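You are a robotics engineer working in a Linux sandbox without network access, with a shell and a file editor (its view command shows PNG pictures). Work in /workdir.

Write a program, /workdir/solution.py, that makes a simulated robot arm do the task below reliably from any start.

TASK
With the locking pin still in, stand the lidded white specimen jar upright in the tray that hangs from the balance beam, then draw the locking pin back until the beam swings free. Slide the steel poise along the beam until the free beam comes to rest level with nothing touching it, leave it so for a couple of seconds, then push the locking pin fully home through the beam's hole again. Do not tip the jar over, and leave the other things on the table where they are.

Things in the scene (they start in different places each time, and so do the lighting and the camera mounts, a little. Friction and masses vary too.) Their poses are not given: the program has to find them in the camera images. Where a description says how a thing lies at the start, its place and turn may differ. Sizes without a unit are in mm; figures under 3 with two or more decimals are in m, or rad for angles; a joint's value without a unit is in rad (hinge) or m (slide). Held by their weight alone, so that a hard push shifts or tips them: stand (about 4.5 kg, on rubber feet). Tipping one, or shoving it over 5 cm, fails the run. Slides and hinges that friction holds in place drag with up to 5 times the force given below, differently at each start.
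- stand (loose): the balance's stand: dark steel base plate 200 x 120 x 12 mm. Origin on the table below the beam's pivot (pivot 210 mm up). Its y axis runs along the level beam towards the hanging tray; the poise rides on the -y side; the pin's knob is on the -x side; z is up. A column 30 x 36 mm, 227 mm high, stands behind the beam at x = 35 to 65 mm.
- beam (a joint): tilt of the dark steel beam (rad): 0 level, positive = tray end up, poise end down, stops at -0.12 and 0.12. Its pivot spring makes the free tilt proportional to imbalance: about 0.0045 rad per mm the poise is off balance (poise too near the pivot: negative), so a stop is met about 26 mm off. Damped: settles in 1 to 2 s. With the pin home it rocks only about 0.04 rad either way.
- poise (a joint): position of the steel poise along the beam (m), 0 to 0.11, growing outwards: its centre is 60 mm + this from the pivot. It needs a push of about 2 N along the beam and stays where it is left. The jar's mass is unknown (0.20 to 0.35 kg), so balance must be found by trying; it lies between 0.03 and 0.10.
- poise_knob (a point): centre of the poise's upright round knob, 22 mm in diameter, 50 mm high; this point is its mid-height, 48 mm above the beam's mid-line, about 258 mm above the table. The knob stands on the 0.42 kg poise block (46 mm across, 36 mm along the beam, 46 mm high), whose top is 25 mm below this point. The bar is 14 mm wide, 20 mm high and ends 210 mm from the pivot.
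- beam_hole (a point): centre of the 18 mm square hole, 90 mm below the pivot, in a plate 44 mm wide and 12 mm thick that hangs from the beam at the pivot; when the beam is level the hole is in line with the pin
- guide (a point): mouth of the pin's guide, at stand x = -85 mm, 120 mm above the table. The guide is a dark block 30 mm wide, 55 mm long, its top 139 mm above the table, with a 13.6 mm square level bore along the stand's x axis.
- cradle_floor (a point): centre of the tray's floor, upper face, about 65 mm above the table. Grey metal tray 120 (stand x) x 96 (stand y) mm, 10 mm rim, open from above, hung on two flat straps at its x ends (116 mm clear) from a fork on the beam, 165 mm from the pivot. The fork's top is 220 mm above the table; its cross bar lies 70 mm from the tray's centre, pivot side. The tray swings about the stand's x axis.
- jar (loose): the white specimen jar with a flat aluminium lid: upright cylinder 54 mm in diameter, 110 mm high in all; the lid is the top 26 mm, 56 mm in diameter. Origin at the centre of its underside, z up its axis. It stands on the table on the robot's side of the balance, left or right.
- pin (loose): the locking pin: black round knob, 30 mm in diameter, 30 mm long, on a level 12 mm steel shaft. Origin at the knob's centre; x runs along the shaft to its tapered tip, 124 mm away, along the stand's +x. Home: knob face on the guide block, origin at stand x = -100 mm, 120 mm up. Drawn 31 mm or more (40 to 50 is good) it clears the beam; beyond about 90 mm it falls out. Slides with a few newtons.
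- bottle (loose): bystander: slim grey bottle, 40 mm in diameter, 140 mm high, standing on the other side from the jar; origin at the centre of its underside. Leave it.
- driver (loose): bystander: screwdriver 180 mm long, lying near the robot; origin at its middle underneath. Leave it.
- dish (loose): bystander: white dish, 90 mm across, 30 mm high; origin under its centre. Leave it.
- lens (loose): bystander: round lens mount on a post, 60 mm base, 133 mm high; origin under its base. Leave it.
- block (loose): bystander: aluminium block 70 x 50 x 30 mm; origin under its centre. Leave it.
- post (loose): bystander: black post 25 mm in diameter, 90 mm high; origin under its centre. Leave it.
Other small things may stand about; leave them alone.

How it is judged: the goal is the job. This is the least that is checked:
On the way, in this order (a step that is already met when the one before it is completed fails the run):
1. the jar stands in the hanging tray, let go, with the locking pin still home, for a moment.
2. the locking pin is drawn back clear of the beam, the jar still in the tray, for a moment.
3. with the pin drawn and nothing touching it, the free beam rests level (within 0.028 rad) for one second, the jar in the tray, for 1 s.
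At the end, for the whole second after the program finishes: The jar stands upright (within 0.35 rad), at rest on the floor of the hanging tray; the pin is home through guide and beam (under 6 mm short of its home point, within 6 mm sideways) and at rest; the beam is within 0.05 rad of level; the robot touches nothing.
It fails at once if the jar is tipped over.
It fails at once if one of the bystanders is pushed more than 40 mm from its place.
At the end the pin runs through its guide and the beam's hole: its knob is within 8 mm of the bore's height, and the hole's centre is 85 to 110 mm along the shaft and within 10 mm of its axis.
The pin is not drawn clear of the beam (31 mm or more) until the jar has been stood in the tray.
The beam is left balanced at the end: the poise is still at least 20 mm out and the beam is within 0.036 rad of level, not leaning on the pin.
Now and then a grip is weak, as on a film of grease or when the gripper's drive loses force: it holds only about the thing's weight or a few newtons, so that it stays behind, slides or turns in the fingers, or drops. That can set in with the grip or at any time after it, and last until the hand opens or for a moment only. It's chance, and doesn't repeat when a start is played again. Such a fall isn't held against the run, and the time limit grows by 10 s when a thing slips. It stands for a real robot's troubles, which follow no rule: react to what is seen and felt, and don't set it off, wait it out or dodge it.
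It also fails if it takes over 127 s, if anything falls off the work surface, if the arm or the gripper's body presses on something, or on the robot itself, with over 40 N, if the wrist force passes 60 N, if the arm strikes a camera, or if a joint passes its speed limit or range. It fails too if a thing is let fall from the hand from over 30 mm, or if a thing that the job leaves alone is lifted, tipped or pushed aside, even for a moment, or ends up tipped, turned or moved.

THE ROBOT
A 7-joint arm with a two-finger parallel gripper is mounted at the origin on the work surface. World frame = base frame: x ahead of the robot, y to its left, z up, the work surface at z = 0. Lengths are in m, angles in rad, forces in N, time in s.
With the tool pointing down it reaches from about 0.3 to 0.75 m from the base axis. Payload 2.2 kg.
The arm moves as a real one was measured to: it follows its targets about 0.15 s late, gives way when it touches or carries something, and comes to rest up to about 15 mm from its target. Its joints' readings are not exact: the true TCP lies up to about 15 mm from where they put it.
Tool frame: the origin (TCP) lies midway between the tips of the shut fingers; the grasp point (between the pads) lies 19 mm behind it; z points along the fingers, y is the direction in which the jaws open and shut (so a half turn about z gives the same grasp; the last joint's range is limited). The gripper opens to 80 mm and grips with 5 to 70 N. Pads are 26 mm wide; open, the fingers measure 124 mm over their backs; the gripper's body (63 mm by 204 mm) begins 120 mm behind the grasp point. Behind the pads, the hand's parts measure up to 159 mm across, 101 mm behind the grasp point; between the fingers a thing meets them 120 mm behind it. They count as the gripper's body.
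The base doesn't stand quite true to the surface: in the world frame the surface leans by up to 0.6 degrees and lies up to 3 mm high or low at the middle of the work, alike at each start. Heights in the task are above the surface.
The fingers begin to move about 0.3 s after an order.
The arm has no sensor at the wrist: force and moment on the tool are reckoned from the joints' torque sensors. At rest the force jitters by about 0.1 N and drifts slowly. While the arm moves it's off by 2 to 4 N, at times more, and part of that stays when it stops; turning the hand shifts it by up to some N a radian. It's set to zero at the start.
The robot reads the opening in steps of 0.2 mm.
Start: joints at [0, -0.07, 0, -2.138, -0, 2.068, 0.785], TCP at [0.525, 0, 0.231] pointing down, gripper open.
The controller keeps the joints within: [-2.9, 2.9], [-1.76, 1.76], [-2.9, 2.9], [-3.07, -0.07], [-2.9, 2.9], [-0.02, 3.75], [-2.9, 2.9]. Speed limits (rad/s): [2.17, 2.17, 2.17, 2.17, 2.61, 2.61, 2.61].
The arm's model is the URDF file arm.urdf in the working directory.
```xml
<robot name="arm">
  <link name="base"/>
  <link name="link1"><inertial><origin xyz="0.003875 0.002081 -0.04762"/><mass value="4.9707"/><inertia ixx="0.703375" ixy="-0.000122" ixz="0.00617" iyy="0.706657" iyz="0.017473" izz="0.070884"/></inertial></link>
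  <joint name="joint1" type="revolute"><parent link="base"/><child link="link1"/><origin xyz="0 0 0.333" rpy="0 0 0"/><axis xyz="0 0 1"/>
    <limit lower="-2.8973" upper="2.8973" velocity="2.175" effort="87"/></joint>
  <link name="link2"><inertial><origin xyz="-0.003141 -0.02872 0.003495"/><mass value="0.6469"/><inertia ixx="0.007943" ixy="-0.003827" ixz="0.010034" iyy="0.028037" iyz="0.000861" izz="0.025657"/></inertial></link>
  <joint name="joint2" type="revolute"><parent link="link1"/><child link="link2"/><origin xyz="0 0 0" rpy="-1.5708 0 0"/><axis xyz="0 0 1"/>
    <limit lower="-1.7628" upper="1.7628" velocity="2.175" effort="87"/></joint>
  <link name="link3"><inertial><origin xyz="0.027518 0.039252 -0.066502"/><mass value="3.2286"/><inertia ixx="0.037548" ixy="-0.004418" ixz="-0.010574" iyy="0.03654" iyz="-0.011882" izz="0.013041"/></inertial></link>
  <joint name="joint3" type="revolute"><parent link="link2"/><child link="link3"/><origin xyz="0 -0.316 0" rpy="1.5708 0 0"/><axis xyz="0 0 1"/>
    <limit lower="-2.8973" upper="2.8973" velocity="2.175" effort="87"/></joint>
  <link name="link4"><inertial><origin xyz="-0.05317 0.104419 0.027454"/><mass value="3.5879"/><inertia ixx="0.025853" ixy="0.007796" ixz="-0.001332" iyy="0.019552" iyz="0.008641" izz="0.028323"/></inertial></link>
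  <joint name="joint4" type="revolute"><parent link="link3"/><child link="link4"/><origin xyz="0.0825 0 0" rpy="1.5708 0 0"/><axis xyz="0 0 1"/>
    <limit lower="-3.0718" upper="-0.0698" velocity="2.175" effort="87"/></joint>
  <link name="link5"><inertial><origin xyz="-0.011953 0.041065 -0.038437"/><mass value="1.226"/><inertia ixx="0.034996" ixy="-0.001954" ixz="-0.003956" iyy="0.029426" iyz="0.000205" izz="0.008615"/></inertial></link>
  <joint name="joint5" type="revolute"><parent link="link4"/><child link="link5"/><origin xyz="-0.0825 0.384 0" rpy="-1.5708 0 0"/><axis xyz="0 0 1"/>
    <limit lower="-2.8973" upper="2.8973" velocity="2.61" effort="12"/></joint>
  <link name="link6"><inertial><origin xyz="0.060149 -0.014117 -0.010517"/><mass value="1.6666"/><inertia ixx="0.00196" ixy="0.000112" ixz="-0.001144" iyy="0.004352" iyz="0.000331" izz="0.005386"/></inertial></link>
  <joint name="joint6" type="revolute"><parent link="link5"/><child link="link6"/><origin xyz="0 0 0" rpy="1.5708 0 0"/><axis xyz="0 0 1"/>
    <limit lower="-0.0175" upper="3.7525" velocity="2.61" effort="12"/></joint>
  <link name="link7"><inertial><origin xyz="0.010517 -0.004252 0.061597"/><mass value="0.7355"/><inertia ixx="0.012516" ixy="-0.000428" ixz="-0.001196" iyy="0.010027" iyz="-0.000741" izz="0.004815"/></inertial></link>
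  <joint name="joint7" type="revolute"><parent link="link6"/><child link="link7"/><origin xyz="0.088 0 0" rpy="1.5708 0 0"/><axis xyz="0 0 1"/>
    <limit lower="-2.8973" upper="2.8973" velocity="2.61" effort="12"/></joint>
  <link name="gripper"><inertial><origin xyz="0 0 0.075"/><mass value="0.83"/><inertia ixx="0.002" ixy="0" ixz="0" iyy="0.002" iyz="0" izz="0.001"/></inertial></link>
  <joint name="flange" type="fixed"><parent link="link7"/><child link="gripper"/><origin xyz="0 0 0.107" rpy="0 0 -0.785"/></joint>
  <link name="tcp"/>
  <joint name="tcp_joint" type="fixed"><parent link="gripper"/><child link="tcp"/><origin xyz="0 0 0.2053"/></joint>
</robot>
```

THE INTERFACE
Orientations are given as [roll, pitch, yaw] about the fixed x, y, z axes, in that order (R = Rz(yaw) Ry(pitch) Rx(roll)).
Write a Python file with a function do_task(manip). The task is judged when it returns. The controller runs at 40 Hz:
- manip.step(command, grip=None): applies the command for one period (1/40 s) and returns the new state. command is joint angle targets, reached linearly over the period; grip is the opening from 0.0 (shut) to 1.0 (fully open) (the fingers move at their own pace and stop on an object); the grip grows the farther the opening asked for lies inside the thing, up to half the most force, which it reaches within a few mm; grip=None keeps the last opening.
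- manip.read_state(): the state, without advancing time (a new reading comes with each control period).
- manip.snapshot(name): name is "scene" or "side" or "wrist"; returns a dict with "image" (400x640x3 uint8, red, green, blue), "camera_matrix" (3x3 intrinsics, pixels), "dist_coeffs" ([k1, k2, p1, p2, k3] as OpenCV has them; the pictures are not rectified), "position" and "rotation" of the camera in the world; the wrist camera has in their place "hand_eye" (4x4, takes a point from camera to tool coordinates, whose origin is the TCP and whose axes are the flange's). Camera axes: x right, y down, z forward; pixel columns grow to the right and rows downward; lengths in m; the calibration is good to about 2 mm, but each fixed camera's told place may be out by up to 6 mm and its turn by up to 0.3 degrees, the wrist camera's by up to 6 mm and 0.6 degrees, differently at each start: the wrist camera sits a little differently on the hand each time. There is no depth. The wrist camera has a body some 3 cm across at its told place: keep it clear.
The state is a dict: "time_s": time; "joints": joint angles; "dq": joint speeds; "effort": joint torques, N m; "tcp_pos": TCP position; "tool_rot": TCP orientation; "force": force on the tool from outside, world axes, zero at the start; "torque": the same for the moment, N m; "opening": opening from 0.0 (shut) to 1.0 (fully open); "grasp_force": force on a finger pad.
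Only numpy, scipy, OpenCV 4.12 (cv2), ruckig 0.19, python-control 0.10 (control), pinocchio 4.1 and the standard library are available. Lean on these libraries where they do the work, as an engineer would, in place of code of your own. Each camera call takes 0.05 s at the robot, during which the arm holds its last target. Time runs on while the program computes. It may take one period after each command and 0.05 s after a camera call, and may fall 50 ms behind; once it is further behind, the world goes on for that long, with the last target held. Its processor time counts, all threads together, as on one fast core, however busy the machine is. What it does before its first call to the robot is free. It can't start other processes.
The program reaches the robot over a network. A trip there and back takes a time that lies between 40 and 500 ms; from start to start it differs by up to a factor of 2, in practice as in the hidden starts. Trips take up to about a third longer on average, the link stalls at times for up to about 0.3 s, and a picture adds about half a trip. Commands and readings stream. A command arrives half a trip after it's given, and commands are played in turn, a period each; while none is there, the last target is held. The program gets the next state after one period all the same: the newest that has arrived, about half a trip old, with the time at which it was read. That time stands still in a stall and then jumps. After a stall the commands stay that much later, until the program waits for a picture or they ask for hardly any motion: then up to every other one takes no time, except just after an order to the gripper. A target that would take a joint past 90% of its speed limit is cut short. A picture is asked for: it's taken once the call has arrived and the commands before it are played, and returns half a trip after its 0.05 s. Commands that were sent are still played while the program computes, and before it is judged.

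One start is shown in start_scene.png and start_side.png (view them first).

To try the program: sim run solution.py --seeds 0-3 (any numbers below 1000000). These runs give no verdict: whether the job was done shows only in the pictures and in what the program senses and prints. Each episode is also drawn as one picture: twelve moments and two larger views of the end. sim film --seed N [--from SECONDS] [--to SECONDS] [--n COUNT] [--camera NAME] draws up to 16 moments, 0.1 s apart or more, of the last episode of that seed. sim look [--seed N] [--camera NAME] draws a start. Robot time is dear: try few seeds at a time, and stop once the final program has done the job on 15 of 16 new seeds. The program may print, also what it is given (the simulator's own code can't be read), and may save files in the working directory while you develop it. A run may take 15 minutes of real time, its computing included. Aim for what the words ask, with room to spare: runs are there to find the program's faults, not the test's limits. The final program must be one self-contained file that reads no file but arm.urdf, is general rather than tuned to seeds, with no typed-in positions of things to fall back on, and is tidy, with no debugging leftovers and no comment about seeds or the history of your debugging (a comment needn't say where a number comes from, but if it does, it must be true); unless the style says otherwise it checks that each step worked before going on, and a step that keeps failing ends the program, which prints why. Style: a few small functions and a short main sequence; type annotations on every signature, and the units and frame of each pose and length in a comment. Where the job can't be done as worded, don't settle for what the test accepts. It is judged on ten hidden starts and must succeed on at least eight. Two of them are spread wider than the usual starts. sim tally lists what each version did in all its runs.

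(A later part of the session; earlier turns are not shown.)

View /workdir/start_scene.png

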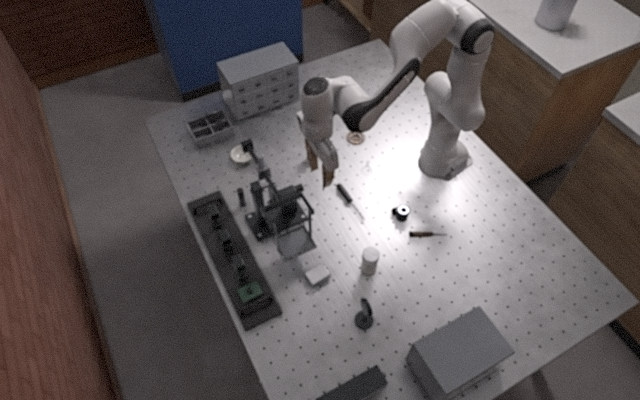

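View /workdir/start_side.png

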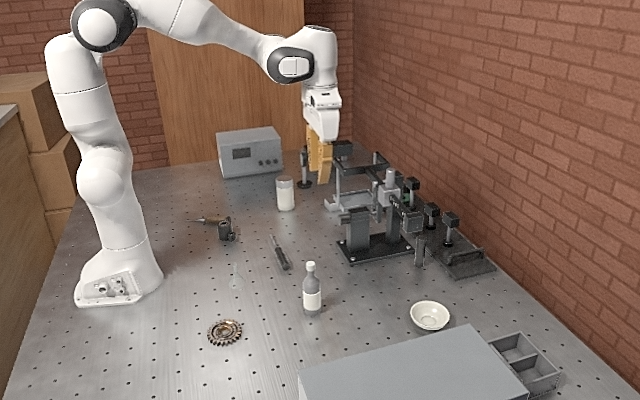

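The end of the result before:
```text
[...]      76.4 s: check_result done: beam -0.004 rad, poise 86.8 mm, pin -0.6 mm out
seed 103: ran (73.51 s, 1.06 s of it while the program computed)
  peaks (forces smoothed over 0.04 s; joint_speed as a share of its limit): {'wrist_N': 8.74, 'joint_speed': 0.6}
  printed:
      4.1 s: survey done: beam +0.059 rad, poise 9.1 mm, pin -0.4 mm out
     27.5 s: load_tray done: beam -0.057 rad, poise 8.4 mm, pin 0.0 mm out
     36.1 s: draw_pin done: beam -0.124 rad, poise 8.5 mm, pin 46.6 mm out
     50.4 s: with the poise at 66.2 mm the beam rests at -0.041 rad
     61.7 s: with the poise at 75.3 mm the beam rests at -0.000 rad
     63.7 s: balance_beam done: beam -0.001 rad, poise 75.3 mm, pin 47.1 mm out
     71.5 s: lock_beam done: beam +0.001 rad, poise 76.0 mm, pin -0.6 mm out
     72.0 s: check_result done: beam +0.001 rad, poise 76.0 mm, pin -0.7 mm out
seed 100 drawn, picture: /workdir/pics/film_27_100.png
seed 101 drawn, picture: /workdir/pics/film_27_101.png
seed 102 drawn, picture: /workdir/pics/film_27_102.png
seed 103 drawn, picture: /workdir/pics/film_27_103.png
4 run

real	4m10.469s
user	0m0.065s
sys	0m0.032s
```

```bash
cd /workdir; md5sum solution.py; sim run solution.py --seeds 104-109 2>&1 | tail -120
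```

View /workdir/pics/film_27_100.png

```text
bb3e3ab2d32939b44b4406cce8068ffb  solution.py
seed 104: ran (71.77 s, 1.27 s of it while the program computed)
  peaks (forces smoothed over 0.04 s; joint_speed as a share of its limit): {'wrist_N': 6.41, 'joint_speed': 0.6}
  printed:
      4.0 s: survey done: beam +0.056 rad, poise 15.9 mm, pin -0.2 mm out
     27.8 s: load_tray done: beam -0.059 rad, poise 15.7 mm, pin 0.0 mm out
     36.1 s: draw_pin done: beam -0.124 rad, poise 15.0 mm, pin 46.8 mm out
     50.1 s: with the poise at 69.9 mm the beam rests at -0.069 rad
     60.2 s: with the poise at 85.8 mm the beam rests at -0.006 rad
     62.2 s: balance_beam done: beam -0.006 rad, poise 85.8 mm, pin 47.5 mm out
     69.8 s: lock_beam done: beam -0.006 rad, poise 86.6 mm, pin -0.6 mm out
     70.3 s: check_result done: beam -0.007 rad, poise 86.5 mm, pin -0.6 mm out
seed 105: ran (73.91 s, 0.82 s of it while the program computed)
  peaks (forces smoothed over 0.04 s; joint_speed as a share of its limit): {'wrist_N': 7.53, 'joint_speed': 0.6}
  printed:
      4.2 s: survey done: beam +0.055 rad, poise 6.0 mm, pin 0.0 mm out
     27.7 s: load_tray done: beam -0.060 rad, poise 5.9 mm, pin 0.0 mm out
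     36.6 s: draw_pin done: beam -0.124 rad, poise 5.5 mm, pin 47.8 mm out
     50.9 s: with the poise at 65.6 mm the beam rests at -0.042 rad
     61.8 s: with the poise at 73.7 mm the beam rests at -0.004 rad
     63.9 s: balance_beam done: beam -0.004 rad, poise 73.7 mm, pin 47.7 mm out
     71.8 s: lock_beam done: beam -0.002 rad, poise 73.3 mm, pin -0.6 mm out
     72.5 s: check_result done: beam -0.002 rad, poise 73.1 mm, pin -0.6 mm out
seed 106: ran (76.98 s, 1.09 s of it while the program computed)
  peaks (forces smoothed over 0.04 s; joint_speed as a share of its limit): {'wrist_N': 9.56, 'joint_speed': 0.6}
  printed:
      4.5 s: survey done: beam +0.054 rad, poise 1.4 mm, pin -0.1 mm out
     29.2 s: load_tray done: beam -0.058 rad, poise 1.3 mm, pin 0.0 mm out
     38.3 s: draw_pin done: beam -0.122 rad, poise 1.4 mm, pin 48.6 mm out
     53.2 s: with the poise at 62.7 mm the beam rests at +0.056 rad
     64.6 s: with the poise at 51.4 mm the beam rests at +0.003 rad
     66.8 s: balance_beam done: beam +0.002 rad, poise 51.7 mm, pin 48.3 mm out
     74.8 s: lock_beam done: beam +0.003 rad, poise 51.5 mm, pin -0.4 mm out
     75.5 s: check_result done: beam +0.004 rad, poise 51.4 mm, pin -0.4 mm out
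seed 107: ran (86.98 s, 1.24 s of it while the program computed)
  peaks (forces smoothed over 0.04 s; joint_speed as a share of its limit): {'wrist_N': 7.03, 'joint_speed': 0.6}
  printed:
      4.1 s: survey done: beam +0.055 rad, poise 9.9 mm, pin 0.2 mm out
     15.7 s: load_tray failed: cannot find the jar standing on the table
     40.3 s: load_tray done: beam -0.062 rad, poise 9.9 mm, pin 0.0 mm out
     49.2 s: draw_pin done: beam -0.125 rad, poise 9.7 mm, pin 46.8 mm out
     63.6 s: with the poise at 67.5 mm the beam rests at -0.075 rad
     74.9 s: with the poise at 84.1 mm the beam rests at -0.001 rad
     77.0 s: balance_beam done: beam -0.001 rad, poise 84.1 mm, pin 47.0 mm out
     84.9 s: lock_beam done: beam -0.002 rad, poise 84.6 mm, pin -0.3 mm out
     85.5 s: check_result done: beam -0.002 rad, poise 84.6 mm, pin -0.3 mm out
seed 108: ran (79.48 s, 0.98 s of it while the program computed)
  peaks (forces smoothed over 0.04 s; joint_speed as a share of its limit): {'wrist_N': 10.27, 'joint_speed': 0.6}
  printed:
      4.3 s: survey done: beam +0.055 rad, poise 12.3 mm, pin -0.1 mm out
     28.8 s: load_tray done: beam -0.061 rad, poise 12.3 mm, pin 0.0 mm out
     38.0 s: draw_pin done: beam -0.125 rad, poise 11.8 mm, pin 46.7 mm out
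     55.1 s: with the poise at 68.3 mm the beam rests at -0.102 rad
     67.1 s: with the poise at 89.7 mm the beam rests at -0.007 rad
     69.3 s: balance_beam done: beam -0.007 rad, poise 89.7 mm, pin 47.4 mm out
     77.3 s: lock_beam done: beam -0.007 rad, poise 89.9 mm, pin -0.8 mm out
     78.0 s: check_result done: beam -0.007 rad, poise 89.9 mm, pin -0.9 mm out
seed 109: ran (70.23 s, 1.19 s of it while the program computed)
  peaks (forces smoothed over 0.04 s; joint_speed as a share of its limit): {'wrist_N': 6.36, 'joint_speed': 0.6}
  printed:
      4.0 s: survey done: beam +0.055 rad, poise 19.2 mm, pin 0.1 mm out
     27.3 s: load_tray done: beam -0.061 rad, poise 19.1 mm, pin 0.0 mm out
     35.5 s: draw_pin done: beam -0.126 rad, poise 18.2 mm, pin 46.8 mm out
     48.7 s: with the poise at 72.9 mm the beam rests at -0.090 rad
     58.8 s: with the poise at 92.7 mm the beam rests at -0.004 rad
     60.8 s: balance_beam done: beam -0.004 rad, poise 92.6 mm, pin 46.8 mm out
     68.4 s: lock_beam done: beam -0.006 rad, poise 93.1 mm, pin -0.5 mm out
     68.8 s: check_result done: beam -0.005 rad, poise 92.9 mm, pin -0.6 mm out
seed 104 drawn, picture: /workdir/pics/film_33_104.png
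seed 105 drawn, picture: /workdir/pics/film_33_105.png
seed 106 drawn, picture: /workdir/pics/film_33_106.png
seed 107 drawn, picture: /workdir/pics/film_33_107.png
seed 108 drawn, picture: /workdir/pics/film_33_108.png
seed 109 drawn, picture: /workdir/pics/film_33_109.png
6 run
```

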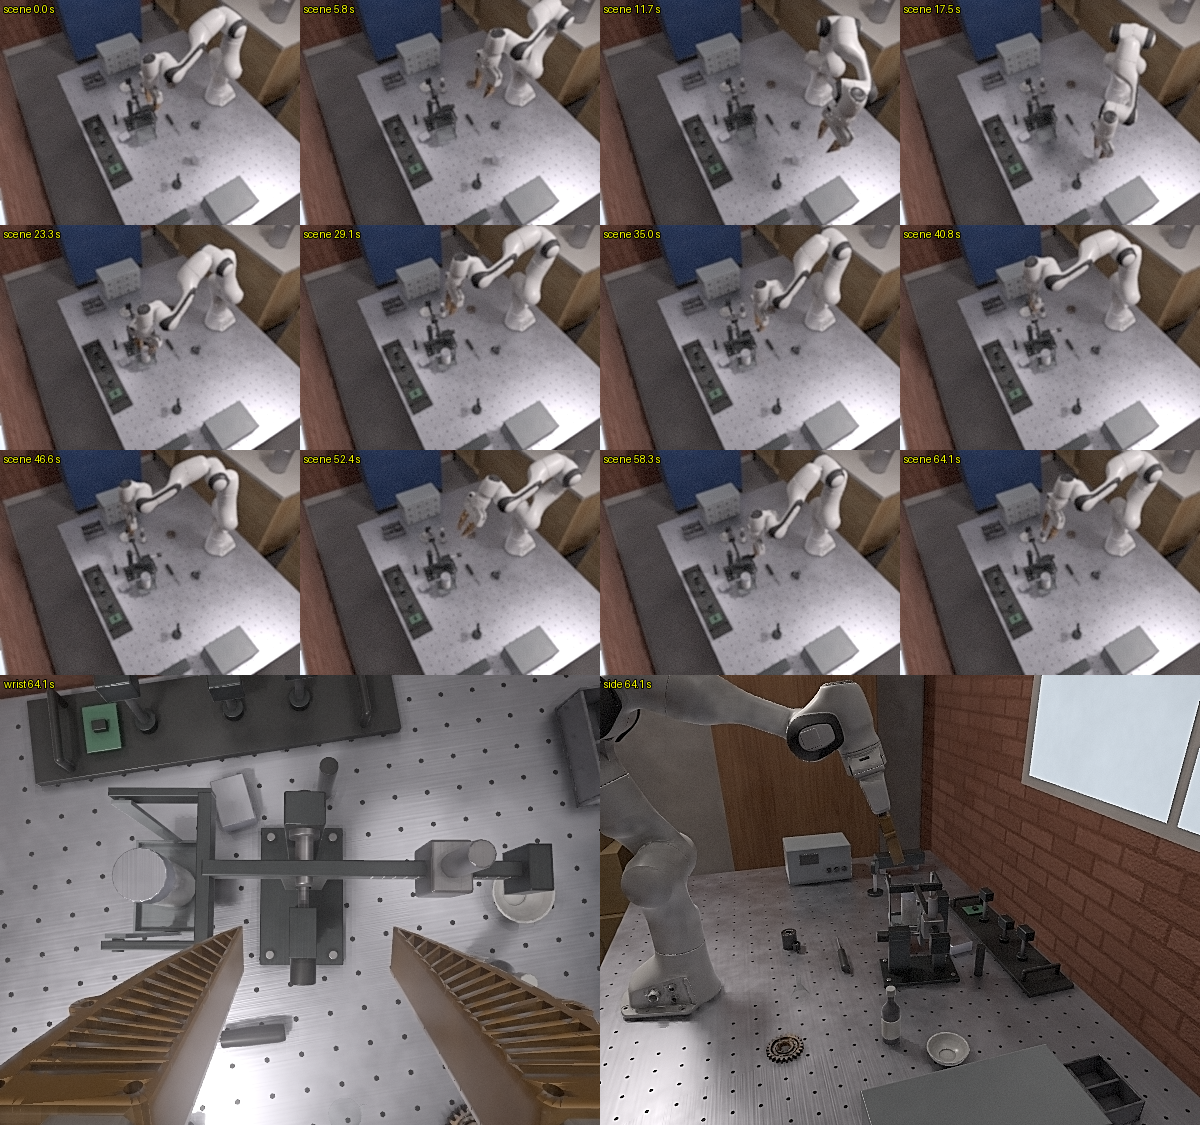

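View /workdir/pics/film_33_107.png

```bash
cd /workdir; cat solution.py | sed -n 1,560p
```

```bash
cd /workdir; cat solution.py | sed -n 561,1100p
```

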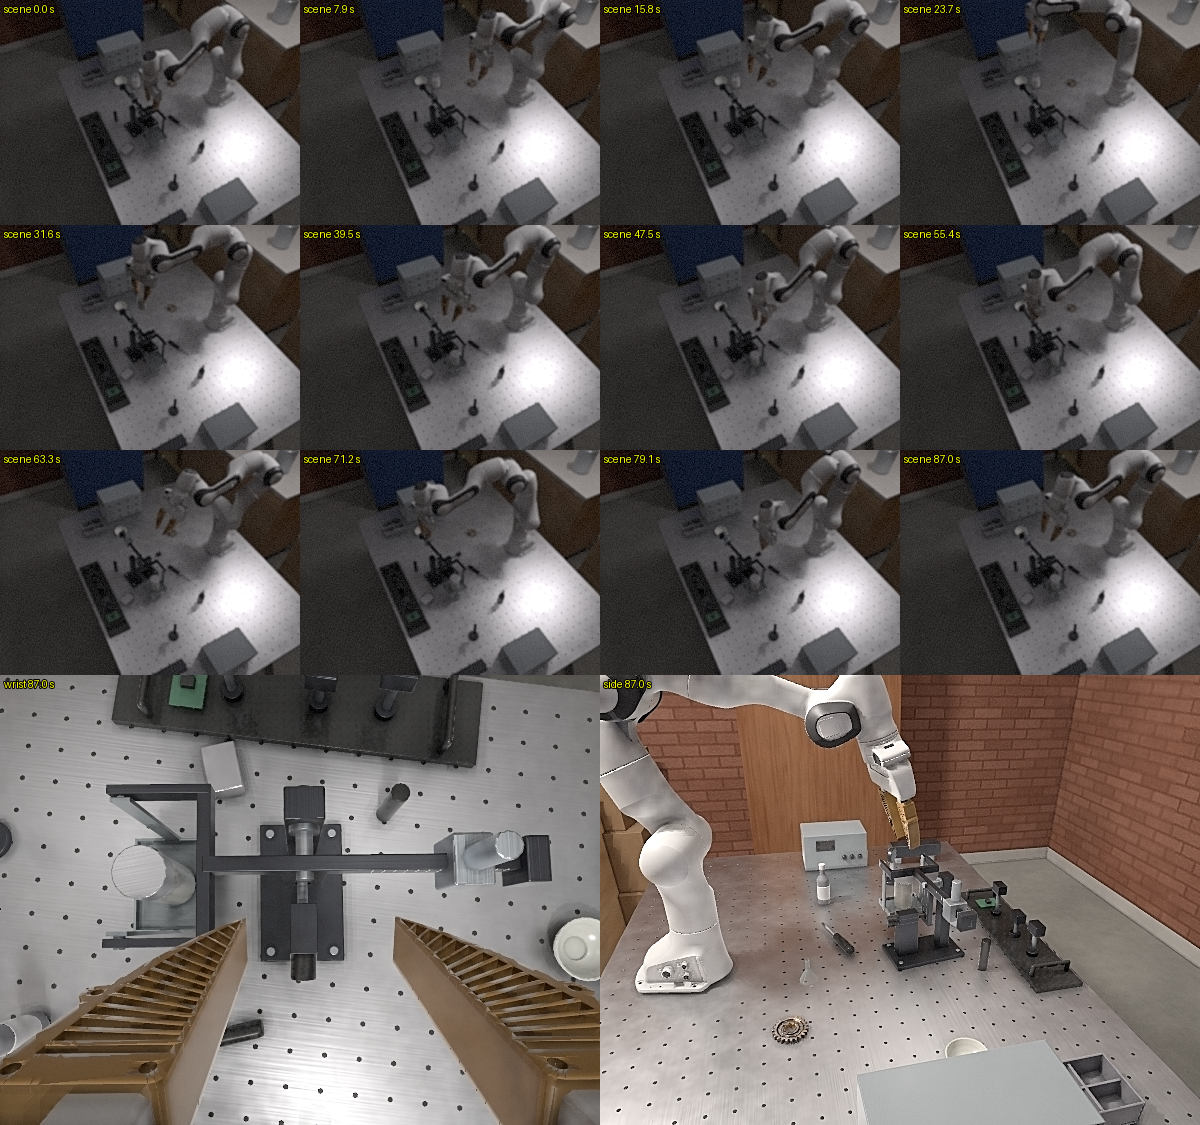

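```text
"""Weigh the specimen jar on the beam balance.

The balance, the jar and the fingers are modelled as convex solids. Their outlines are fitted to
the wrist camera's pictures by an iterated Kalman filter, which also calibrates the joint readings
and the camera's mount. The arm is driven with its friction and lag fed forward.

Lengths are in m and angles in rad unless a comment says mm; positions are in the stand's frame
unless a comment names another. A "hand pose" is the TCP's x, y, z, roll, pitch, yaw in the stand's
frame; zero angles mean fingers down, jaws opening along the beam and the camera on the +x side.
"""
from __future__ import annotations

import copy
import itertools
from dataclasses import dataclass
from enum import IntEnum
from typing import Any, Callable, Optional, Sequence

import cv2
import numpy as np
import pinocchio as pino
import ruckig
from scipy.spatial import ConvexHull

Array = np.ndarray
Reading = dict[str, Any]
Numbers = Sequence[float] | Array
MM = 1e-3


class Failure(Exception):
    """A step did not work; the message says why."""


# ------------------------------------------------------------------------------------ kinematics

ROBOT = pino.buildModelFromUrdf("arm.urdf")
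ROBOT_DATA = ROBOT.createData()
TCP, FLANGE = ROBOT.getFrameId("tcp"), ROBOT.getFrameId("gripper")
PERIOD = 1 / 40  # s
FULL_OPENING = 0.080  # m between the pads
DOWN = np.diag([1.0, -1.0, -1.0, 1.0])  # turns a z-up frame into the tool's, fingers down


def transform(xyz: Numbers, rpy: Numbers = (0.0, 0.0, 0.0)) -> Array:
    """4x4 transform from a shift (m) and roll, pitch, yaw (rad)."""
    return pino.SE3(pino.rpy.rpyToMatrix(*map(float, rpy)), np.array(xyz, float)).homogeneous


def pose_of(matrix: Array) -> Array:
    """x, y, z (m) and roll, pitch, yaw (rad) of a 4x4 transform."""
    return np.r_[matrix[:3, 3], pino.rpy.matrixToRpy(matrix[:3, :3])]


def apply(matrix: Array, points: Array) -> Array:
    """Points (m) moved by a 4x4 transform."""
    return points @ matrix[:3, :3].T + matrix[:3, 3]


def forward(joints: Array) -> Array:
    """The tool's 4x4 pose in the world (m)."""
    pino.framesForwardKinematics(ROBOT, ROBOT_DATA, joints)
    return ROBOT_DATA.oMf[TCP].homogeneous


def jacobian(joints: Array, frame: int) -> Array:
    """6x7 Jacobian of a frame of the arm, in world axes."""
    return pino.computeFrameJacobian(ROBOT, ROBOT_DATA, joints, frame, pino.LOCAL_WORLD_ALIGNED)


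def inverse(target: Array, guess: Array) -> Array:
    """Joints near `guess` that put the tool at `target` (4x4, world, m).

    The spare joint is used, a little per call, to keep joints 3 and 5 near zero.
    """
    joints, weights = guess.copy(), np.array([0, 0, 1.0, 0, 0.3, 0, 0])
    spare = np.linalg.svd(jacobian(joints, TCP))[2][-1]
    joints -= spare * np.clip(0.15 * (spare * weights) @ joints / ((spare * weights) @ spare), -0.01, 0.01)
    for _ in range(30):
        now = forward(joints)
        error = np.r_[target[:3, 3] - now[:3, 3], pino.log3(target[:3, :3] @ now[:3, :3].T)]
        if np.abs(error).max() < 1e-5:
            if np.all((joints > ROBOT.lowerPositionLimit + 0.06) & (joints < ROBOT.upperPositionLimit - 0.06)):
                return joints
            break
        joints += np.linalg.lstsq(jacobian(joints, TCP), error)[0]
    raise Failure(f"the point {target[:3, 3].round(3)} is out of the arm's reach")


def within_reach(target: Array) -> Array:
    """A tool pose (4x4, world, m), leaned about its TCP if the elbow would be too straight or too folded."""
    outwards = np.array([*target[:2, 3], 0.0]) / np.linalg.norm(target[:2, 3])
    sideways = np.cross(outwards, (0, 0, 1))
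    wrist = target[:3, 3] - 0.312 * target[:3, 2] - 0.088 * np.cross(sideways, target[:3, 2])  # m, world
    span = np.linalg.norm(wrist - (0, 0, 0.333))  # m from the shoulder
    leaned = target.copy()
    leaned[:3, :3] = pino.exp3(sideways * (span - np.clip(span, 0.24, 0.695)) / 0.3) @ target[:3, :3]
    return leaned


def blended_path(poses: Sequence[Numbers], speed: float) -> Array:
    """One hand pose per period along straight, jerk-limited legs (m/s) with rounded corners."""
    legs, start, length = [], 0, 0
    for here, there in zip(poses, poses[1:]):
        wish, leg = ruckig.InputParameter(6), ruckig.Trajectory(6)
        wish.synchronization = ruckig.Synchronization.Phase
        wish.target_position = list(np.subtract(there, here))
        wish.max_velocity = [speed] * 3 + [0.8] * 3
        wish.max_acceleration = [0.9] * 3 + [2.5] * 3
        wish.max_jerk = [4.0] * 3 + [12.0] * 3
        ruckig.Ruckig(6).calculate(wish, leg)
        count = int(leg.duration / PERIOD) + 1
        shifts = [leg.at_time(leg.duration * k / count)[0] for k in range(count + 1)]
        legs.append((start, np.diff(shifts, axis=0)))
        length = max(length, start + count)
        start += max(count - 12, count // 2)
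    steps = np.zeros((length, 6))
    for start, leg_steps in legs:
        steps[start:start + len(leg_steps)] += leg_steps
    return np.cumsum(steps, axis=0) + poses[0]


# ------------------------------------------------------------------------- shapes of the things

EDGE_STEP = 4 * MM  # m between the points along an edge


class Part(IntEnum):
    """The rigid parts that the wrist camera sees."""
    STAND, BEAM, POISE, TRAY, PIN, JAR, FINGER_A, FINGER_B = range(8)


@dataclass
class Solid:
    """A convex solid fixed to a part, with points along its edges (m, the part's frame)."""
    part: Part
    dark: bool
    corners: Array
    planes: Array  # outward normal and offset of each face
    points: Array
    tangents: Array  # the piece of edge that each point stands for
    faces: Array  # the planes of the two faces that meet at each point
    rim: Array  # whether a point also shows when it is not on the outline


def solid(part: Part, corners_mm: Numbers, dark: bool = False, rim_mm: float = np.inf) -> Solid:
    """The hull of corners (mm, the part's frame); edges at height `rim_mm` always show."""
    corners = np.array(corners_mm) * MM
    hull = ConvexHull(corners)
    points, tangents, faces = [], [], []
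    for face, (triangle, neighbours) in enumerate(zip(hull.simplices, hull.neighbors)):
        for k, other in enumerate(neighbours):
            if other > face and not np.allclose(hull.equations[face], hull.equations[other]):
                a, b = corners[np.delete(triangle, k)]
                count = max(round(np.linalg.norm(b - a) / EDGE_STEP), 1)
                points += [a + (b - a) * (i + 0.5) / count for i in range(count)]
                tangents += [(b - a) / count] * count
                faces += [hull.equations[[face, other]]] * count
    points = np.array(points)
    return Solid(part, dark, corners, np.unique(hull.equations.round(7), axis=0), points,
                 np.array(tangents), np.array(faces), points[:, 2] > (rim_mm - 0.1) * MM)


def box(x: Numbers, y: Numbers, z: Numbers) -> Array:
    """Corners of a box from its extent along each axis (mm)."""
    return np.array(list(itertools.product(x, y, z)))


def cylinder(radius: float, ends: Numbers, axis: int = 2) -> Array:
    """Corners of a cylinder about a coordinate axis (mm)."""
    turns = np.linspace(0, 2 * np.pi, 32, endpoint=False)
    corners = [(radius * np.cos(turn), radius * np.sin(turn), end) for turn in turns for end in ends]
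    return np.roll(corners, axis + 1, axis=1)


# mm, each in its part's frame: the beam's origin is the pivot, the tray's is its hinge and a
# finger's is the middle of its tip. Sizes that the task does not give were measured in pictures.
FINGER_PROFILE = ((0.3, -1), (1.1, -1), (9.8, -17), (18, -34), (25.6, -52), (28.7, -61), (34, -79),
                  (38.7, -109), (40, -122), (0.3, -122))  # y, z
FINGER = np.array([(x, y, z) for x in (-12, 13) for y, z in FINGER_PROFILE])
SOLIDS = [
    solid(Part.STAND, box((-105, 95), (-60, 60), (1, 11)), dark=True),
    solid(Part.STAND, box((35, 65), (-18, 18), (12, 231.5)), dark=True),
    solid(Part.STAND, box((-85, -30), (-15, 15), (12, 139)), dark=True),
    solid(Part.STAND, cylinder(8, (-16, 35), axis=0) + (0, 0, 210)),
    solid(Part.BEAM, box((-7, 7), (-190, 83), (-10, 10)), dark=True),
    solid(Part.BEAM, box((-72, 72), (83, 95), (-10, 10)), dark=True),
    solid(Part.BEAM, box((-72, -64), (95, 175), (-10, 10)), dark=True),
    solid(Part.BEAM, box((64, 72), (95, 175), (-10, 10)), dark=True),
    solid(Part.BEAM, box((-20, 20), (-210, -190), (-20, 20)), dark=True),
    solid(Part.BEAM, box((-6, 6), (-22, 22), (-113, -10)), dark=True),
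    solid(Part.POISE, box((-22.7, 22.7), (-17.7, 17.7), (-22.7, 22.7)), rim_mm=22.7),
    solid(Part.POISE, cylinder(11, (23, 73)), rim_mm=73),
    solid(Part.TRAY, box((-60, 60), (-48, 48), (-149, -145))),
    solid(Part.TRAY, box((-62, -58), (-9, 9), (-145, 6))),
    solid(Part.TRAY, box((58, 62), (-9, 9), (-145, 6))),
    solid(Part.PIN, cylinder(15, (-15, 15), axis=0), dark=True),
    solid(Part.JAR, cylinder(27, (0, 84))),
    solid(Part.JAR, cylinder(28, (84, 110)), rim_mm=110),
    solid(Part.FINGER_A, FINGER),
    solid(Part.FINGER_B, FINGER * (1, -1, 1)),
]
FINGERS = [Part.FINGER_A, Part.FINGER_B]
RIGID_PARTS = [Part.STAND, Part.BEAM, Part.POISE, Part.PIN]

PIVOT = (0.0, 0.0, 0.210)  # m, stand frame
PIN_HOME = np.array([-0.100, 0.0, 0.120])  # m, stand frame: the knob's centre
POISE_ZERO = 0.060  # m from the pivot to the poise at the start of its travel
TRAY_ARM = 0.165  # m from the pivot to the tray's hinge
TRAY_DROP = 0.145  # m from the tray's hinge down to its floor
TILT_STOP = 0.12  # rad
TILT_LOCKED = 0.06  # rad that the beam leans on the pin, the pin's own play included
TILT_PER_METRE = 4.5  # rad of free tilt per m that the poise is off balance


def poise_frame(tilt: float, poise: float) -> Array:
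    """4x4 pose (m, stand frame) of the poise block's centre."""
    return transform(PIVOT, (tilt, 0, 0)) @ transform((0, -POISE_ZERO - poise, 0))


def tray_frame(tilt: float, swing: float) -> Array:
    """4x4 pose (m, stand frame) of the tray's hinge."""
    return transform(PIVOT, (tilt, 0, 0)) @ transform((0, TRAY_ARM, 0), (swing - tilt, 0, 0))


# ------------------------------------------------------------------------ outlines in a picture
# `frames` is always the stack of the parts' 4x4 poses in the camera's frame (m).

@dataclass
class Edges:
    """Edge points to look for in a picture, with their directions (m, each in its part's frame)."""
    parts: Array
    points: Array
    tangents: Array
    outward: Array
    dark: Array
    weights: Array  # small where the edge is seen end on

    def placed(self, frames: Array, offset: Array | float = 0.0) -> Array:
        """The points, moved by `offset` (m, their parts' frames), in the camera's frame."""
        own = frames[self.parts]
        return np.einsum("nij,nj->ni", own[:, :3, :3], self.points + offset) + own[:, :3, 3]


class View:
    """A wrist picture and its relative gradients, with the arm's readings at the time."""

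    def __init__(self, shot: Reading, reading: Reading) -> None:
        self.matrix, self.radial = np.array(shot["camera_matrix"], np.float32), float(shot["dist_coeffs"][0])
        self.hand_eye = np.array(shot["hand_eye"])  # camera to tool, m
        self.joints, self.opening = np.array(reading["joints"]), reading["opening"] * FULL_OPENING
        # Blue weighs most, which sets the orange fingers off against the grey table.
        self.grey = cv2.GaussianBlur(shot["image"] @ np.float32([0.2, 0.35, 0.45]), (0, 0), 0.8)
        level = 8 * (cv2.blur(self.grey, (7, 7)) + 40)
        self.gradient = cv2.merge([cv2.Sobel(self.grey, cv2.CV_32F, 1 - k, k) / level for k in (0, 1)])

    def project(self, points: Array) -> Array:
        """Pixels of points in the camera's frame (m)."""
        depth = np.maximum(points[..., 2], 0.01)
        x, y = points[..., 0] / depth, points[..., 1] / depth
        scale = 1 + self.radial * np.minimum(x * x + y * y, 2)
        return np.stack([self.matrix[k, k] * ray * scale + self.matrix[k, 2] for k, ray in enumerate((x, y))], -1)

    def shows(self, pixels: Array) -> Array:
        """Whether each pixel lies inside the picture."""
        middle = np.array(self.grey.shape[::-1]) / 2
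        return np.all(np.abs(pixels - middle) < middle - 3, axis=-1)


def hidden_by(body: Solid, frame: Array, points: Array) -> Array:
    """Whether a solid at `frame` (camera frame) lies between the camera and each point (m)."""
    corners = apply(frame, body.corners)
    rays, cone = points[:, :2] / points[:, 2:], corners[:, :2] / np.maximum(corners[:, 2:], 0.001)
    near = np.all((rays > cone.min(axis=0) - 0.01) & (rays < cone.max(axis=0) + 0.01), axis=1)
    planes = body.planes @ np.linalg.inv(frame)
    rate = planes[:, :3] @ points[near].T + 1e-12
    crossing = (0.6 * MM - planes[:, 3:]) / rate
    near[near] = np.where(rate < 0, crossing, 0).max(axis=0) < np.where(rate > 0, crossing, 1).min(axis=0).clip(max=1)
    return near


def visible_edges(frames: Array, parts: Sequence[Part], blockers: Sequence[Part] = tuple(Part)) -> Edges:
    """The outline points of `parts` that none of the `blockers` hides."""
    eyes = np.linalg.inv(frames)[:, :, 3]
    rows, owners = [], []
    for index, body in enumerate(SOLIDS):
        if body.part in parts:
            facing = body.faces @ eyes[body.part] > 0
            shown = (facing[:, 0] != facing[:, 1]) | (facing[:, 0] & body.rim)
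            count, rays = shown.sum(), body.points[shown] - eyes[body.part, :3]
            widths = np.linalg.norm(np.cross(body.tangents[shown], rays), axis=1) / np.linalg.norm(rays, axis=1)
            rows.append((np.full(count, body.part), body.points[shown], body.tangents[shown],
                         body.faces[shown, :, :3].sum(axis=1), np.full(count, body.dark), widths / EDGE_STEP))
            owners += [index] * count
    columns = [np.concatenate(column) for column in zip(*rows)]
    points, owners = Edges(*columns).placed(frames), np.array(owners)
    seen = points[:, 2] > 0.02
    for index, body in enumerate(SOLIDS):
        if body.part in blockers:
            seen &= ~hidden_by(body, frames[body.part], points) | (owners == index)
    return Edges(*(column[seen] for column in columns))


def outline(view: View, edges: Edges, frames: Array) -> tuple[Array, Array]:
    """The pixels of the edge points and their outward unit normals in the picture."""
    pixels = view.project(edges.placed(frames))
    normals = (view.project(edges.placed(frames, edges.tangents / 4)) - pixels)[:, ::-1] * (1, -1)
    outward = view.project(edges.placed(frames, edges.outward * MM)) - pixels
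    normals *= np.where((normals * outward).sum(axis=1, keepdims=True) < 0, -1, 1)
    return pixels, normals / (np.linalg.norm(normals, axis=1, keepdims=True) + 1e-12)


def contrast(view: View, edges: Edges, pixels: Array, normals: Array, interpolation: int) -> tuple[Array, Array]:
    """Gradient across and along the edge, for a row of pixels per edge point."""
    right, down = cv2.split(cv2.remap(view.gradient, pixels.astype(np.float32), None, interpolation))
    x, y = np.hsplit(normals.astype(np.float32), 2)
    across = right * x + down * y
    wrong_way = np.where(edges.dark, -0.3, -1.0).astype(np.float32)[:, None]  # dark parts are seldom the lighter side
    return np.maximum(across, across * wrong_way), np.abs(right * y - down * x)


def support(view: View, edges: Edges, frames: Array, shifts: Array, faint: float = 0.02) -> Array:
    """How well the picture bears out the edges, for each shift of them (m, camera frame)."""
    if not len(edges.points):
        return np.zeros(len(shifts))
    pixels = view.project(np.float32(edges.placed(frames))[:, None] + np.float32(shifts))
    across, along = contrast(view, edges, pixels, outline(view, edges, frames)[1], cv2.INTER_LINEAR)
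    return np.float32(edges.weights) @ ((across - 2 * along) / (across + 2 * along + faint))


def match(view: View, edges: Edges, pixels: Array, normals: Array, radius: float) -> tuple[Array, Array]:
    """Distance along each normal to the likeliest edge within `radius` pixels, and its weight."""
    steps = np.arange(-radius - 0.5, radius + 0.75, 0.5)
    across, along = contrast(view, edges, pixels[:, None] + steps[:, None] * normals[:, None], normals, cv2.INTER_CUBIC)
    left, middle, right = across[:, :-2], across[:, 1:-1], across[:, 2:]
    peaks = (middle > left) & (middle >= right) & (middle > 0.006) & (middle > 1.5 * along[:, 1:-1])
    strength = peaks * middle / (middle + 0.03)
    best = np.arange(len(pixels)), (strength * np.exp(-0.5 * (steps[1:-1] / radius) ** 2)).argmax(axis=1)
    bend = np.maximum(2 * middle[best] - left[best] - right[best], 1e-9)
    fraction = np.clip(0.5 * (right[best] - left[best]) / bend, -0.5, 0.5)
    return steps[1:-1][best[1]] + 0.5 * fraction, strength[best]


# ---------------------------------------------------------------------------------- the estimate

# Its layout. Poses are x, y, z (m), roll, pitch, yaw (rad).
OFFSETS = slice(0, 7)  # true joint angles less their readings
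MOUNT = slice(7, 13)  # the camera's pose in its told frame
WOBBLE = slice(13, 19)  # the tool's remaining pose error in one picture, tool frame
STAND = slice(19, 25)  # the stand's pose in the world
JAR = slice(25, 31)  # the jar's pose in the frame of what carries it
TILT, SWING, POISE, DRAWN, DROOP = range(31, 36)  # beam, tray (rad); poise, pin out, pin down (m)
ESTIMATE_SIZE = 36
USUAL_OFFSETS = (0.0, 0.002, 0.002, -0.002, 0.024, -0.012, 0.015)  # rad, from a camera calibration of this arm


class Scene:
    """Where everything is and what the robot's own errors are, with their covariance."""

    def __init__(self) -> None:
        self.x = np.zeros(ESTIMATE_SIZE)
        self.covariance = np.zeros((ESTIMATE_SIZE, ESTIMATE_SIZE))
        self.jar_on = "table"  # or "hand" or "tray"
        self.assume(OFFSETS, USUAL_OFFSETS, 0.005)

    def assume(self, index: slice | int, value: Numbers | float, spread: Numbers | float) -> None:
        """Replace part of the estimate by a value with a standard deviation."""
        rows = np.arange(ESTIMATE_SIZE)[index]
        self.x[index] = value
        self.covariance[index, :] = self.covariance[:, index] = 0
        self.covariance[rows, rows] = np.square(spread)

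    def stand(self) -> Array:
        """The stand's 4x4 pose in the world (m); the identity until it is found."""
        return transform(self.x[STAND][:3], self.x[STAND][3:])

    def allow_for_nudge(self) -> None:
        """Let the stand have shifted a little on the table."""
        self.covariance[STAND, STAND] += np.diag(np.square([MM, MM, 0, 0, 0, 0.005]))

    def frames(self, view: View, x: Optional[Array] = None) -> Array:
        """The parts' 4x4 poses in the camera's frame (m), for the estimate or for `x`."""
        x = self.x if x is None else x
        mount, wobble, stand, jar = (transform(x[index][:3], x[index][3:]) for index in (MOUNT, WOBBLE, STAND, JAR))
        tool = np.linalg.inv(view.hand_eye @ mount)
        stand = tool @ np.linalg.solve(forward(view.joints + x[OFFSETS]) @ wobble, stand)
        tray = stand @ tray_frame(x[TILT], x[SWING])
        return np.array([
            stand, stand @ transform(PIVOT, (x[TILT], 0, 0)), stand @ poise_frame(x[TILT], x[POISE]), tray,
            stand @ transform(PIN_HOME - (x[DRAWN], 0, x[DROOP])),
            {"table": stand, "hand": tool @ DOWN, "tray": tray}[self.jar_on] @ jar,
            tool @ transform((0, view.opening / 2, 0)), tool @ transform((0, -view.opening / 2, 0))])

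    def best_shift(self, view: View, part: Part, shifts: Array) -> Array:
        """The one of the shifts (m, the part's frame) with which the part fits the picture best."""
        frames = self.frames(view)
        scores = support(view, visible_edges(frames, [part]), frames, shifts @ frames[part, :3, :3].T)
        return shifts[scores.argmax()]

    def fit(self, view: View, parts: Sequence[Part], radii: Numbers = (5, 3, 2, 1.5)) -> Array:
        """Update the estimate from a picture; returns the share of each part's outline found."""
        self.assume(WOBBLE, 0.0, [0.4 * MM] * 3 + [0.001] * 3)
        prior, frames = self.x.copy(), self.frames(view)
        nudged = np.array([self.frames(view, prior + step) for step in np.eye(ESTIMATE_SIZE) * 1e-6])
        motions = ((nudged - frames) / 1e-6)[:, :, :3].reshape(ESTIMATE_SIZE, -1).T
        for k, radius in enumerate(radii):
            frames = self.frames(view)
            if k % 2 == 0:
                edges = visible_edges(frames, parts)
                if not len(edges.points):
                    return np.zeros(len(Part))
            pixels, normals = outline(view, edges, frames)
            distances, strengths = match(view, edges, pixels, normals, radius)
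            rows = sensitivities(view, edges, frames, normals) @ motions
            wanted, misses = distances + rows @ (self.x - prior), distances
            for scale in (radius, radius / 2, radius / 3, radius / 3):
                weights = edges.weights * strengths / (1 + (misses / scale) ** 2) ** 2
                information = rows.T @ (rows * weights[:, None])
                covariance = np.linalg.solve(np.eye(ESTIMATE_SIZE) + self.covariance @ information, self.covariance)
                change = covariance @ (rows.T @ (weights * wanted))
                misses = wanted - rows @ change
            self.x = prior + change
        self.covariance = (covariance + covariance.T) / 2
        shown = edges.weights * view.shows(pixels)
        found = np.bincount(edges.parts, shown * (strengths > 0) * (np.abs(misses) < 1), len(Part))
        return found / np.maximum(np.bincount(edges.parts, shown, len(Part)), 15)


def sensitivities(view: View, edges: Edges, frames: Array, normals: Array) -> Array:
    """Pixels that each edge point moves along its normal per entry of the top three rows of `frames`."""
    points, count = edges.placed(frames), len(normals)
    pixels = view.project(points)
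    slopes = np.stack([((view.project(points + step) - pixels) * normals).sum(axis=1) for step in np.eye(3) * 1e-6], 1)
    table = np.zeros((count, len(Part), 3, 4))
    table[np.arange(count), edges.parts] = slopes[:, :, None] / 1e-6 * np.c_[edges.points, np.ones(count)][:, None]
    return table.reshape(count, -1)


def find_fingers(scene: Scene, view: View) -> None:
    """Calibrate the camera's mount against the fingers in the picture."""
    frames, steps = scene.frames(view), np.arange(-9, 9.1, 0.75) * MM
    shifts = box(steps, steps, steps[4:-4:2])  # m, camera frame
    shift = shifts[support(view, visible_edges(frames, FINGERS, []), frames, shifts).argmax()]
    scene.assume(MOUNT, (*-shift, 0, 0, 0), [3 * MM] * 3 + [0.006] * 3)
    if scene.fit(view, FINGERS, (4, 3, 2, 1.5))[FINGERS].min() < 0.3:
        raise Failure("cannot make out the fingers in the wrist camera")


def beam_candidates(scene: Scene, view: View) -> list[tuple[float, ...]]:
    """Likely x, y (m, world) and yaw of the stand, best first, by the dark top of beam and fork."""
    cell, half = 3 * MM, 78  # side of a cell of the plan view (m); half a template (cells)
    xs, ys = np.arange(0.15, 1.05, cell), np.arange(-0.55, 0.55, cell)  # m, world
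    plane = np.dstack([*np.meshgrid(xs, ys), np.full((len(ys), len(xs)), PIVOT[2])])
    pixels = np.float32(view.project(apply(scene.frames(view)[Part.STAND], plane)))
    plan = cv2.remap(np.log(view.grey + 15), pixels, None, cv2.INTER_LINEAR, borderMode=cv2.BORDER_REPLICATE)
    ridges = np.clip(cv2.morphologyEx(plan, cv2.MORPH_BLACKHAT, np.ones((13, 13))), 0, 0.5)
    candidates = []
    for yaw in np.arange(-0.8, 0.81, 0.05):
        shape = np.zeros((2 * half + 1, 2 * half + 1), np.float32)
        for body in SOLIDS:
            if body.part == Part.BEAM:
                corners = apply(transform((0, 0, 0), (0, 0, yaw)), body.corners)[:, :2] / cell + half
                cv2.fillConvexPoly(shape, cv2.convexHull(corners.round().astype(np.int32)), 1.0)
        template = cv2.GaussianBlur(shape, (0, 0), 1) - cv2.GaussianBlur(shape, (0, 0), 5)
        _, score, _, (column, row) = cv2.minMaxLoc(cv2.matchTemplate(ridges, template, cv2.TM_CCORR))
        candidates.append((score, xs[column + half], ys[row + half], yaw))
    return [candidate[1:] for candidate in sorted(candidates, reverse=True)]


def find_balance(scene: Scene, view: View) -> None:
    """Find the stand and its beam in a picture from above, while the stand's pose is still zero."""
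    start, fits = (scene.x.copy(), scene.covariance.copy()), []
    for x, y, yaw in beam_candidates(scene, view)[:6]:
        scene.x, scene.covariance = start[0].copy(), start[1].copy()
        scene.assume(STAND, (x, y, 0, 0, 0, yaw), (0.03, 0.03, 3 * MM, 0.007, 0.007, 0.05))
        scene.assume(TILT, TILT_LOCKED, 0.03)
        shares = scene.fit(view, [Part.STAND, Part.BEAM], (10, 10, 8, 6, 4, 3, 2, 1.5))
        fits.append((min(shares[Part.STAND], shares[Part.BEAM]), scene.x, scene.covariance))
        if fits[-1][0] > 0.55:
            break
    share, scene.x, scene.covariance = max(fits, key=lambda fit: fit[0])
    if share < 0.35:
        raise Failure("cannot find the balance")


def find_tilt(scene: Scene, view: View) -> None:
    """Search the beam's whole swing, for a fit to refine."""
    tilts, scores = np.linspace(-TILT_STOP, TILT_STOP, 31), []
    edges = visible_edges(scene.frames(view), [Part.BEAM])
    for tilt in tilts:
        scene.x[TILT] = tilt
        scores.append(support(view, edges, scene.frames(view), np.zeros((1, 3)))[0])
    scene.assume(TILT, tilts[np.argmax(scores)], 0.02)


def find_poise(scene: Scene, view: View) -> None:
    """Search the poise's whole travel, for a fit to refine."""
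    shifts = box([0.0], scene.x[POISE] - np.arange(0, 0.111, MM), [0.0])
    scene.assume(POISE, scene.x[POISE] - scene.best_shift(view, Part.POISE, shifts)[1], 2 * MM)


def find_pin(scene: Scene, view: View) -> None:
    """Search the whole travel of the pin's knob, for a fit to refine."""
    scene.x[DRAWN] = 0.01
    shifts = box(scene.x[DRAWN] - np.arange(0, 0.090, MM), [0.0], [0.0])
    scene.assume(DRAWN, scene.x[DRAWN] - scene.best_shift(view, Part.PIN, shifts)[0], 2 * MM)
    scene.assume(DROOP, 0.03 * scene.x[DRAWN], MM)


def without_known_parts(scene: Scene, view: View) -> View:
    """A copy of the view with no gradient on the balance and the fingers."""
    frames, mask, blanked = scene.frames(view), np.zeros(view.grey.shape, np.uint8), copy.copy(view)
    for body in SOLIDS:
        if body.part != Part.JAR:
            corners = view.project(apply(frames[body.part], body.corners))
            cv2.fillConvexPoly(mask, cv2.convexHull(corners.round().astype(np.int32)), 1)
    blanked.gradient = np.where(cv2.dilate(mask, np.ones((7, 7)))[..., None], np.float32(0), view.gradient)
    return blanked


def lightness(scene: Scene, view: View, base: Array) -> float:
    """Brightness of the foot of a thing at `base` (m, stand frame) over the table's around it; 0 if unseen."""
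    stand = scene.frames(view)[Part.STAND]
    rings = view.project(apply(stand, base + np.array([cylinder(20, [10]), cylinder(55, [0])]) * MM))
    greys = cv2.remap(view.grey, np.float32(rings), None, cv2.INTER_LINEAR, borderMode=cv2.BORDER_REPLICATE)
    foot, table = np.median(greys, axis=1)
    return foot / (table + 1) if view.shows(rings[0]).all() else 0.0


def jar_candidates(scene: Scene, views: list[View]) -> list[Array]:
    """Likely places (m, stand frame) of the upright jar on the robot's side of the balance, best first."""
    tile = 0.075  # m: side of a square within which the jar's outline keeps its shape
    steps = np.arange(-tile / 2, tile / 2, 3 * MM)
    shifts, views, found = box(steps, steps, [0.0]), [without_known_parts(scene, view) for view in views], []
    scene.jar_on = "table"
    for centre in box(np.arange(0.03, -0.5, -tile), np.arange(-0.6, 0.61, tile), [0.0]):
        x, y, _ = apply(scene.stand(), centre)  # m, world: only the free table within reach is searched
        if x < 0.25 or abs(y) > 0.45:
            continue
        scene.x[JAR], scores = (*centre, 0, 0, 0), 0
        for view in views:
            frames = scene.frames(view)
            edges = Edges(*(column[::2] for column in vars(visible_edges(frames, [Part.JAR], [Part.JAR])).values()))
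            scores = scores + support(view, edges, frames, shifts @ frames[Part.STAND, :3, :3].T, faint=0.01)
        found.append((scores.max(), centre + shifts[scores.argmax()]))
    places = []
    for score, place in sorted(found, key=lambda pair: -pair[0]):
        if (all(np.linalg.norm(place - other) > 0.02 for other in places)
                and max(lightness(scene, view, place) for view in views) > 0.58):  # rules out dark-footed things
            places.append(place)
    return places


# --------------------------------------------------------------------------------------- the arm

# The arm's controller as a spring and damper per joint and at the flange; matches the arm's measured moves.
JOINT_STIFFNESS = np.diag([40.0, 30, 50, 25, 35, 25, 10])  # N m / rad
HAND_STIFFNESS = np.diag([750.0] * 3 + [15.0] * 3)  # N / m, N m / rad
JOINT_DAMPING = np.diag([5.0, 6, 4, 5, 3, 2, 1.2])  # N m s / rad
HAND_DAMPING = np.diag([40.0] * 3 + [2.0] * 3)  # N s / m, N m s / rad
```

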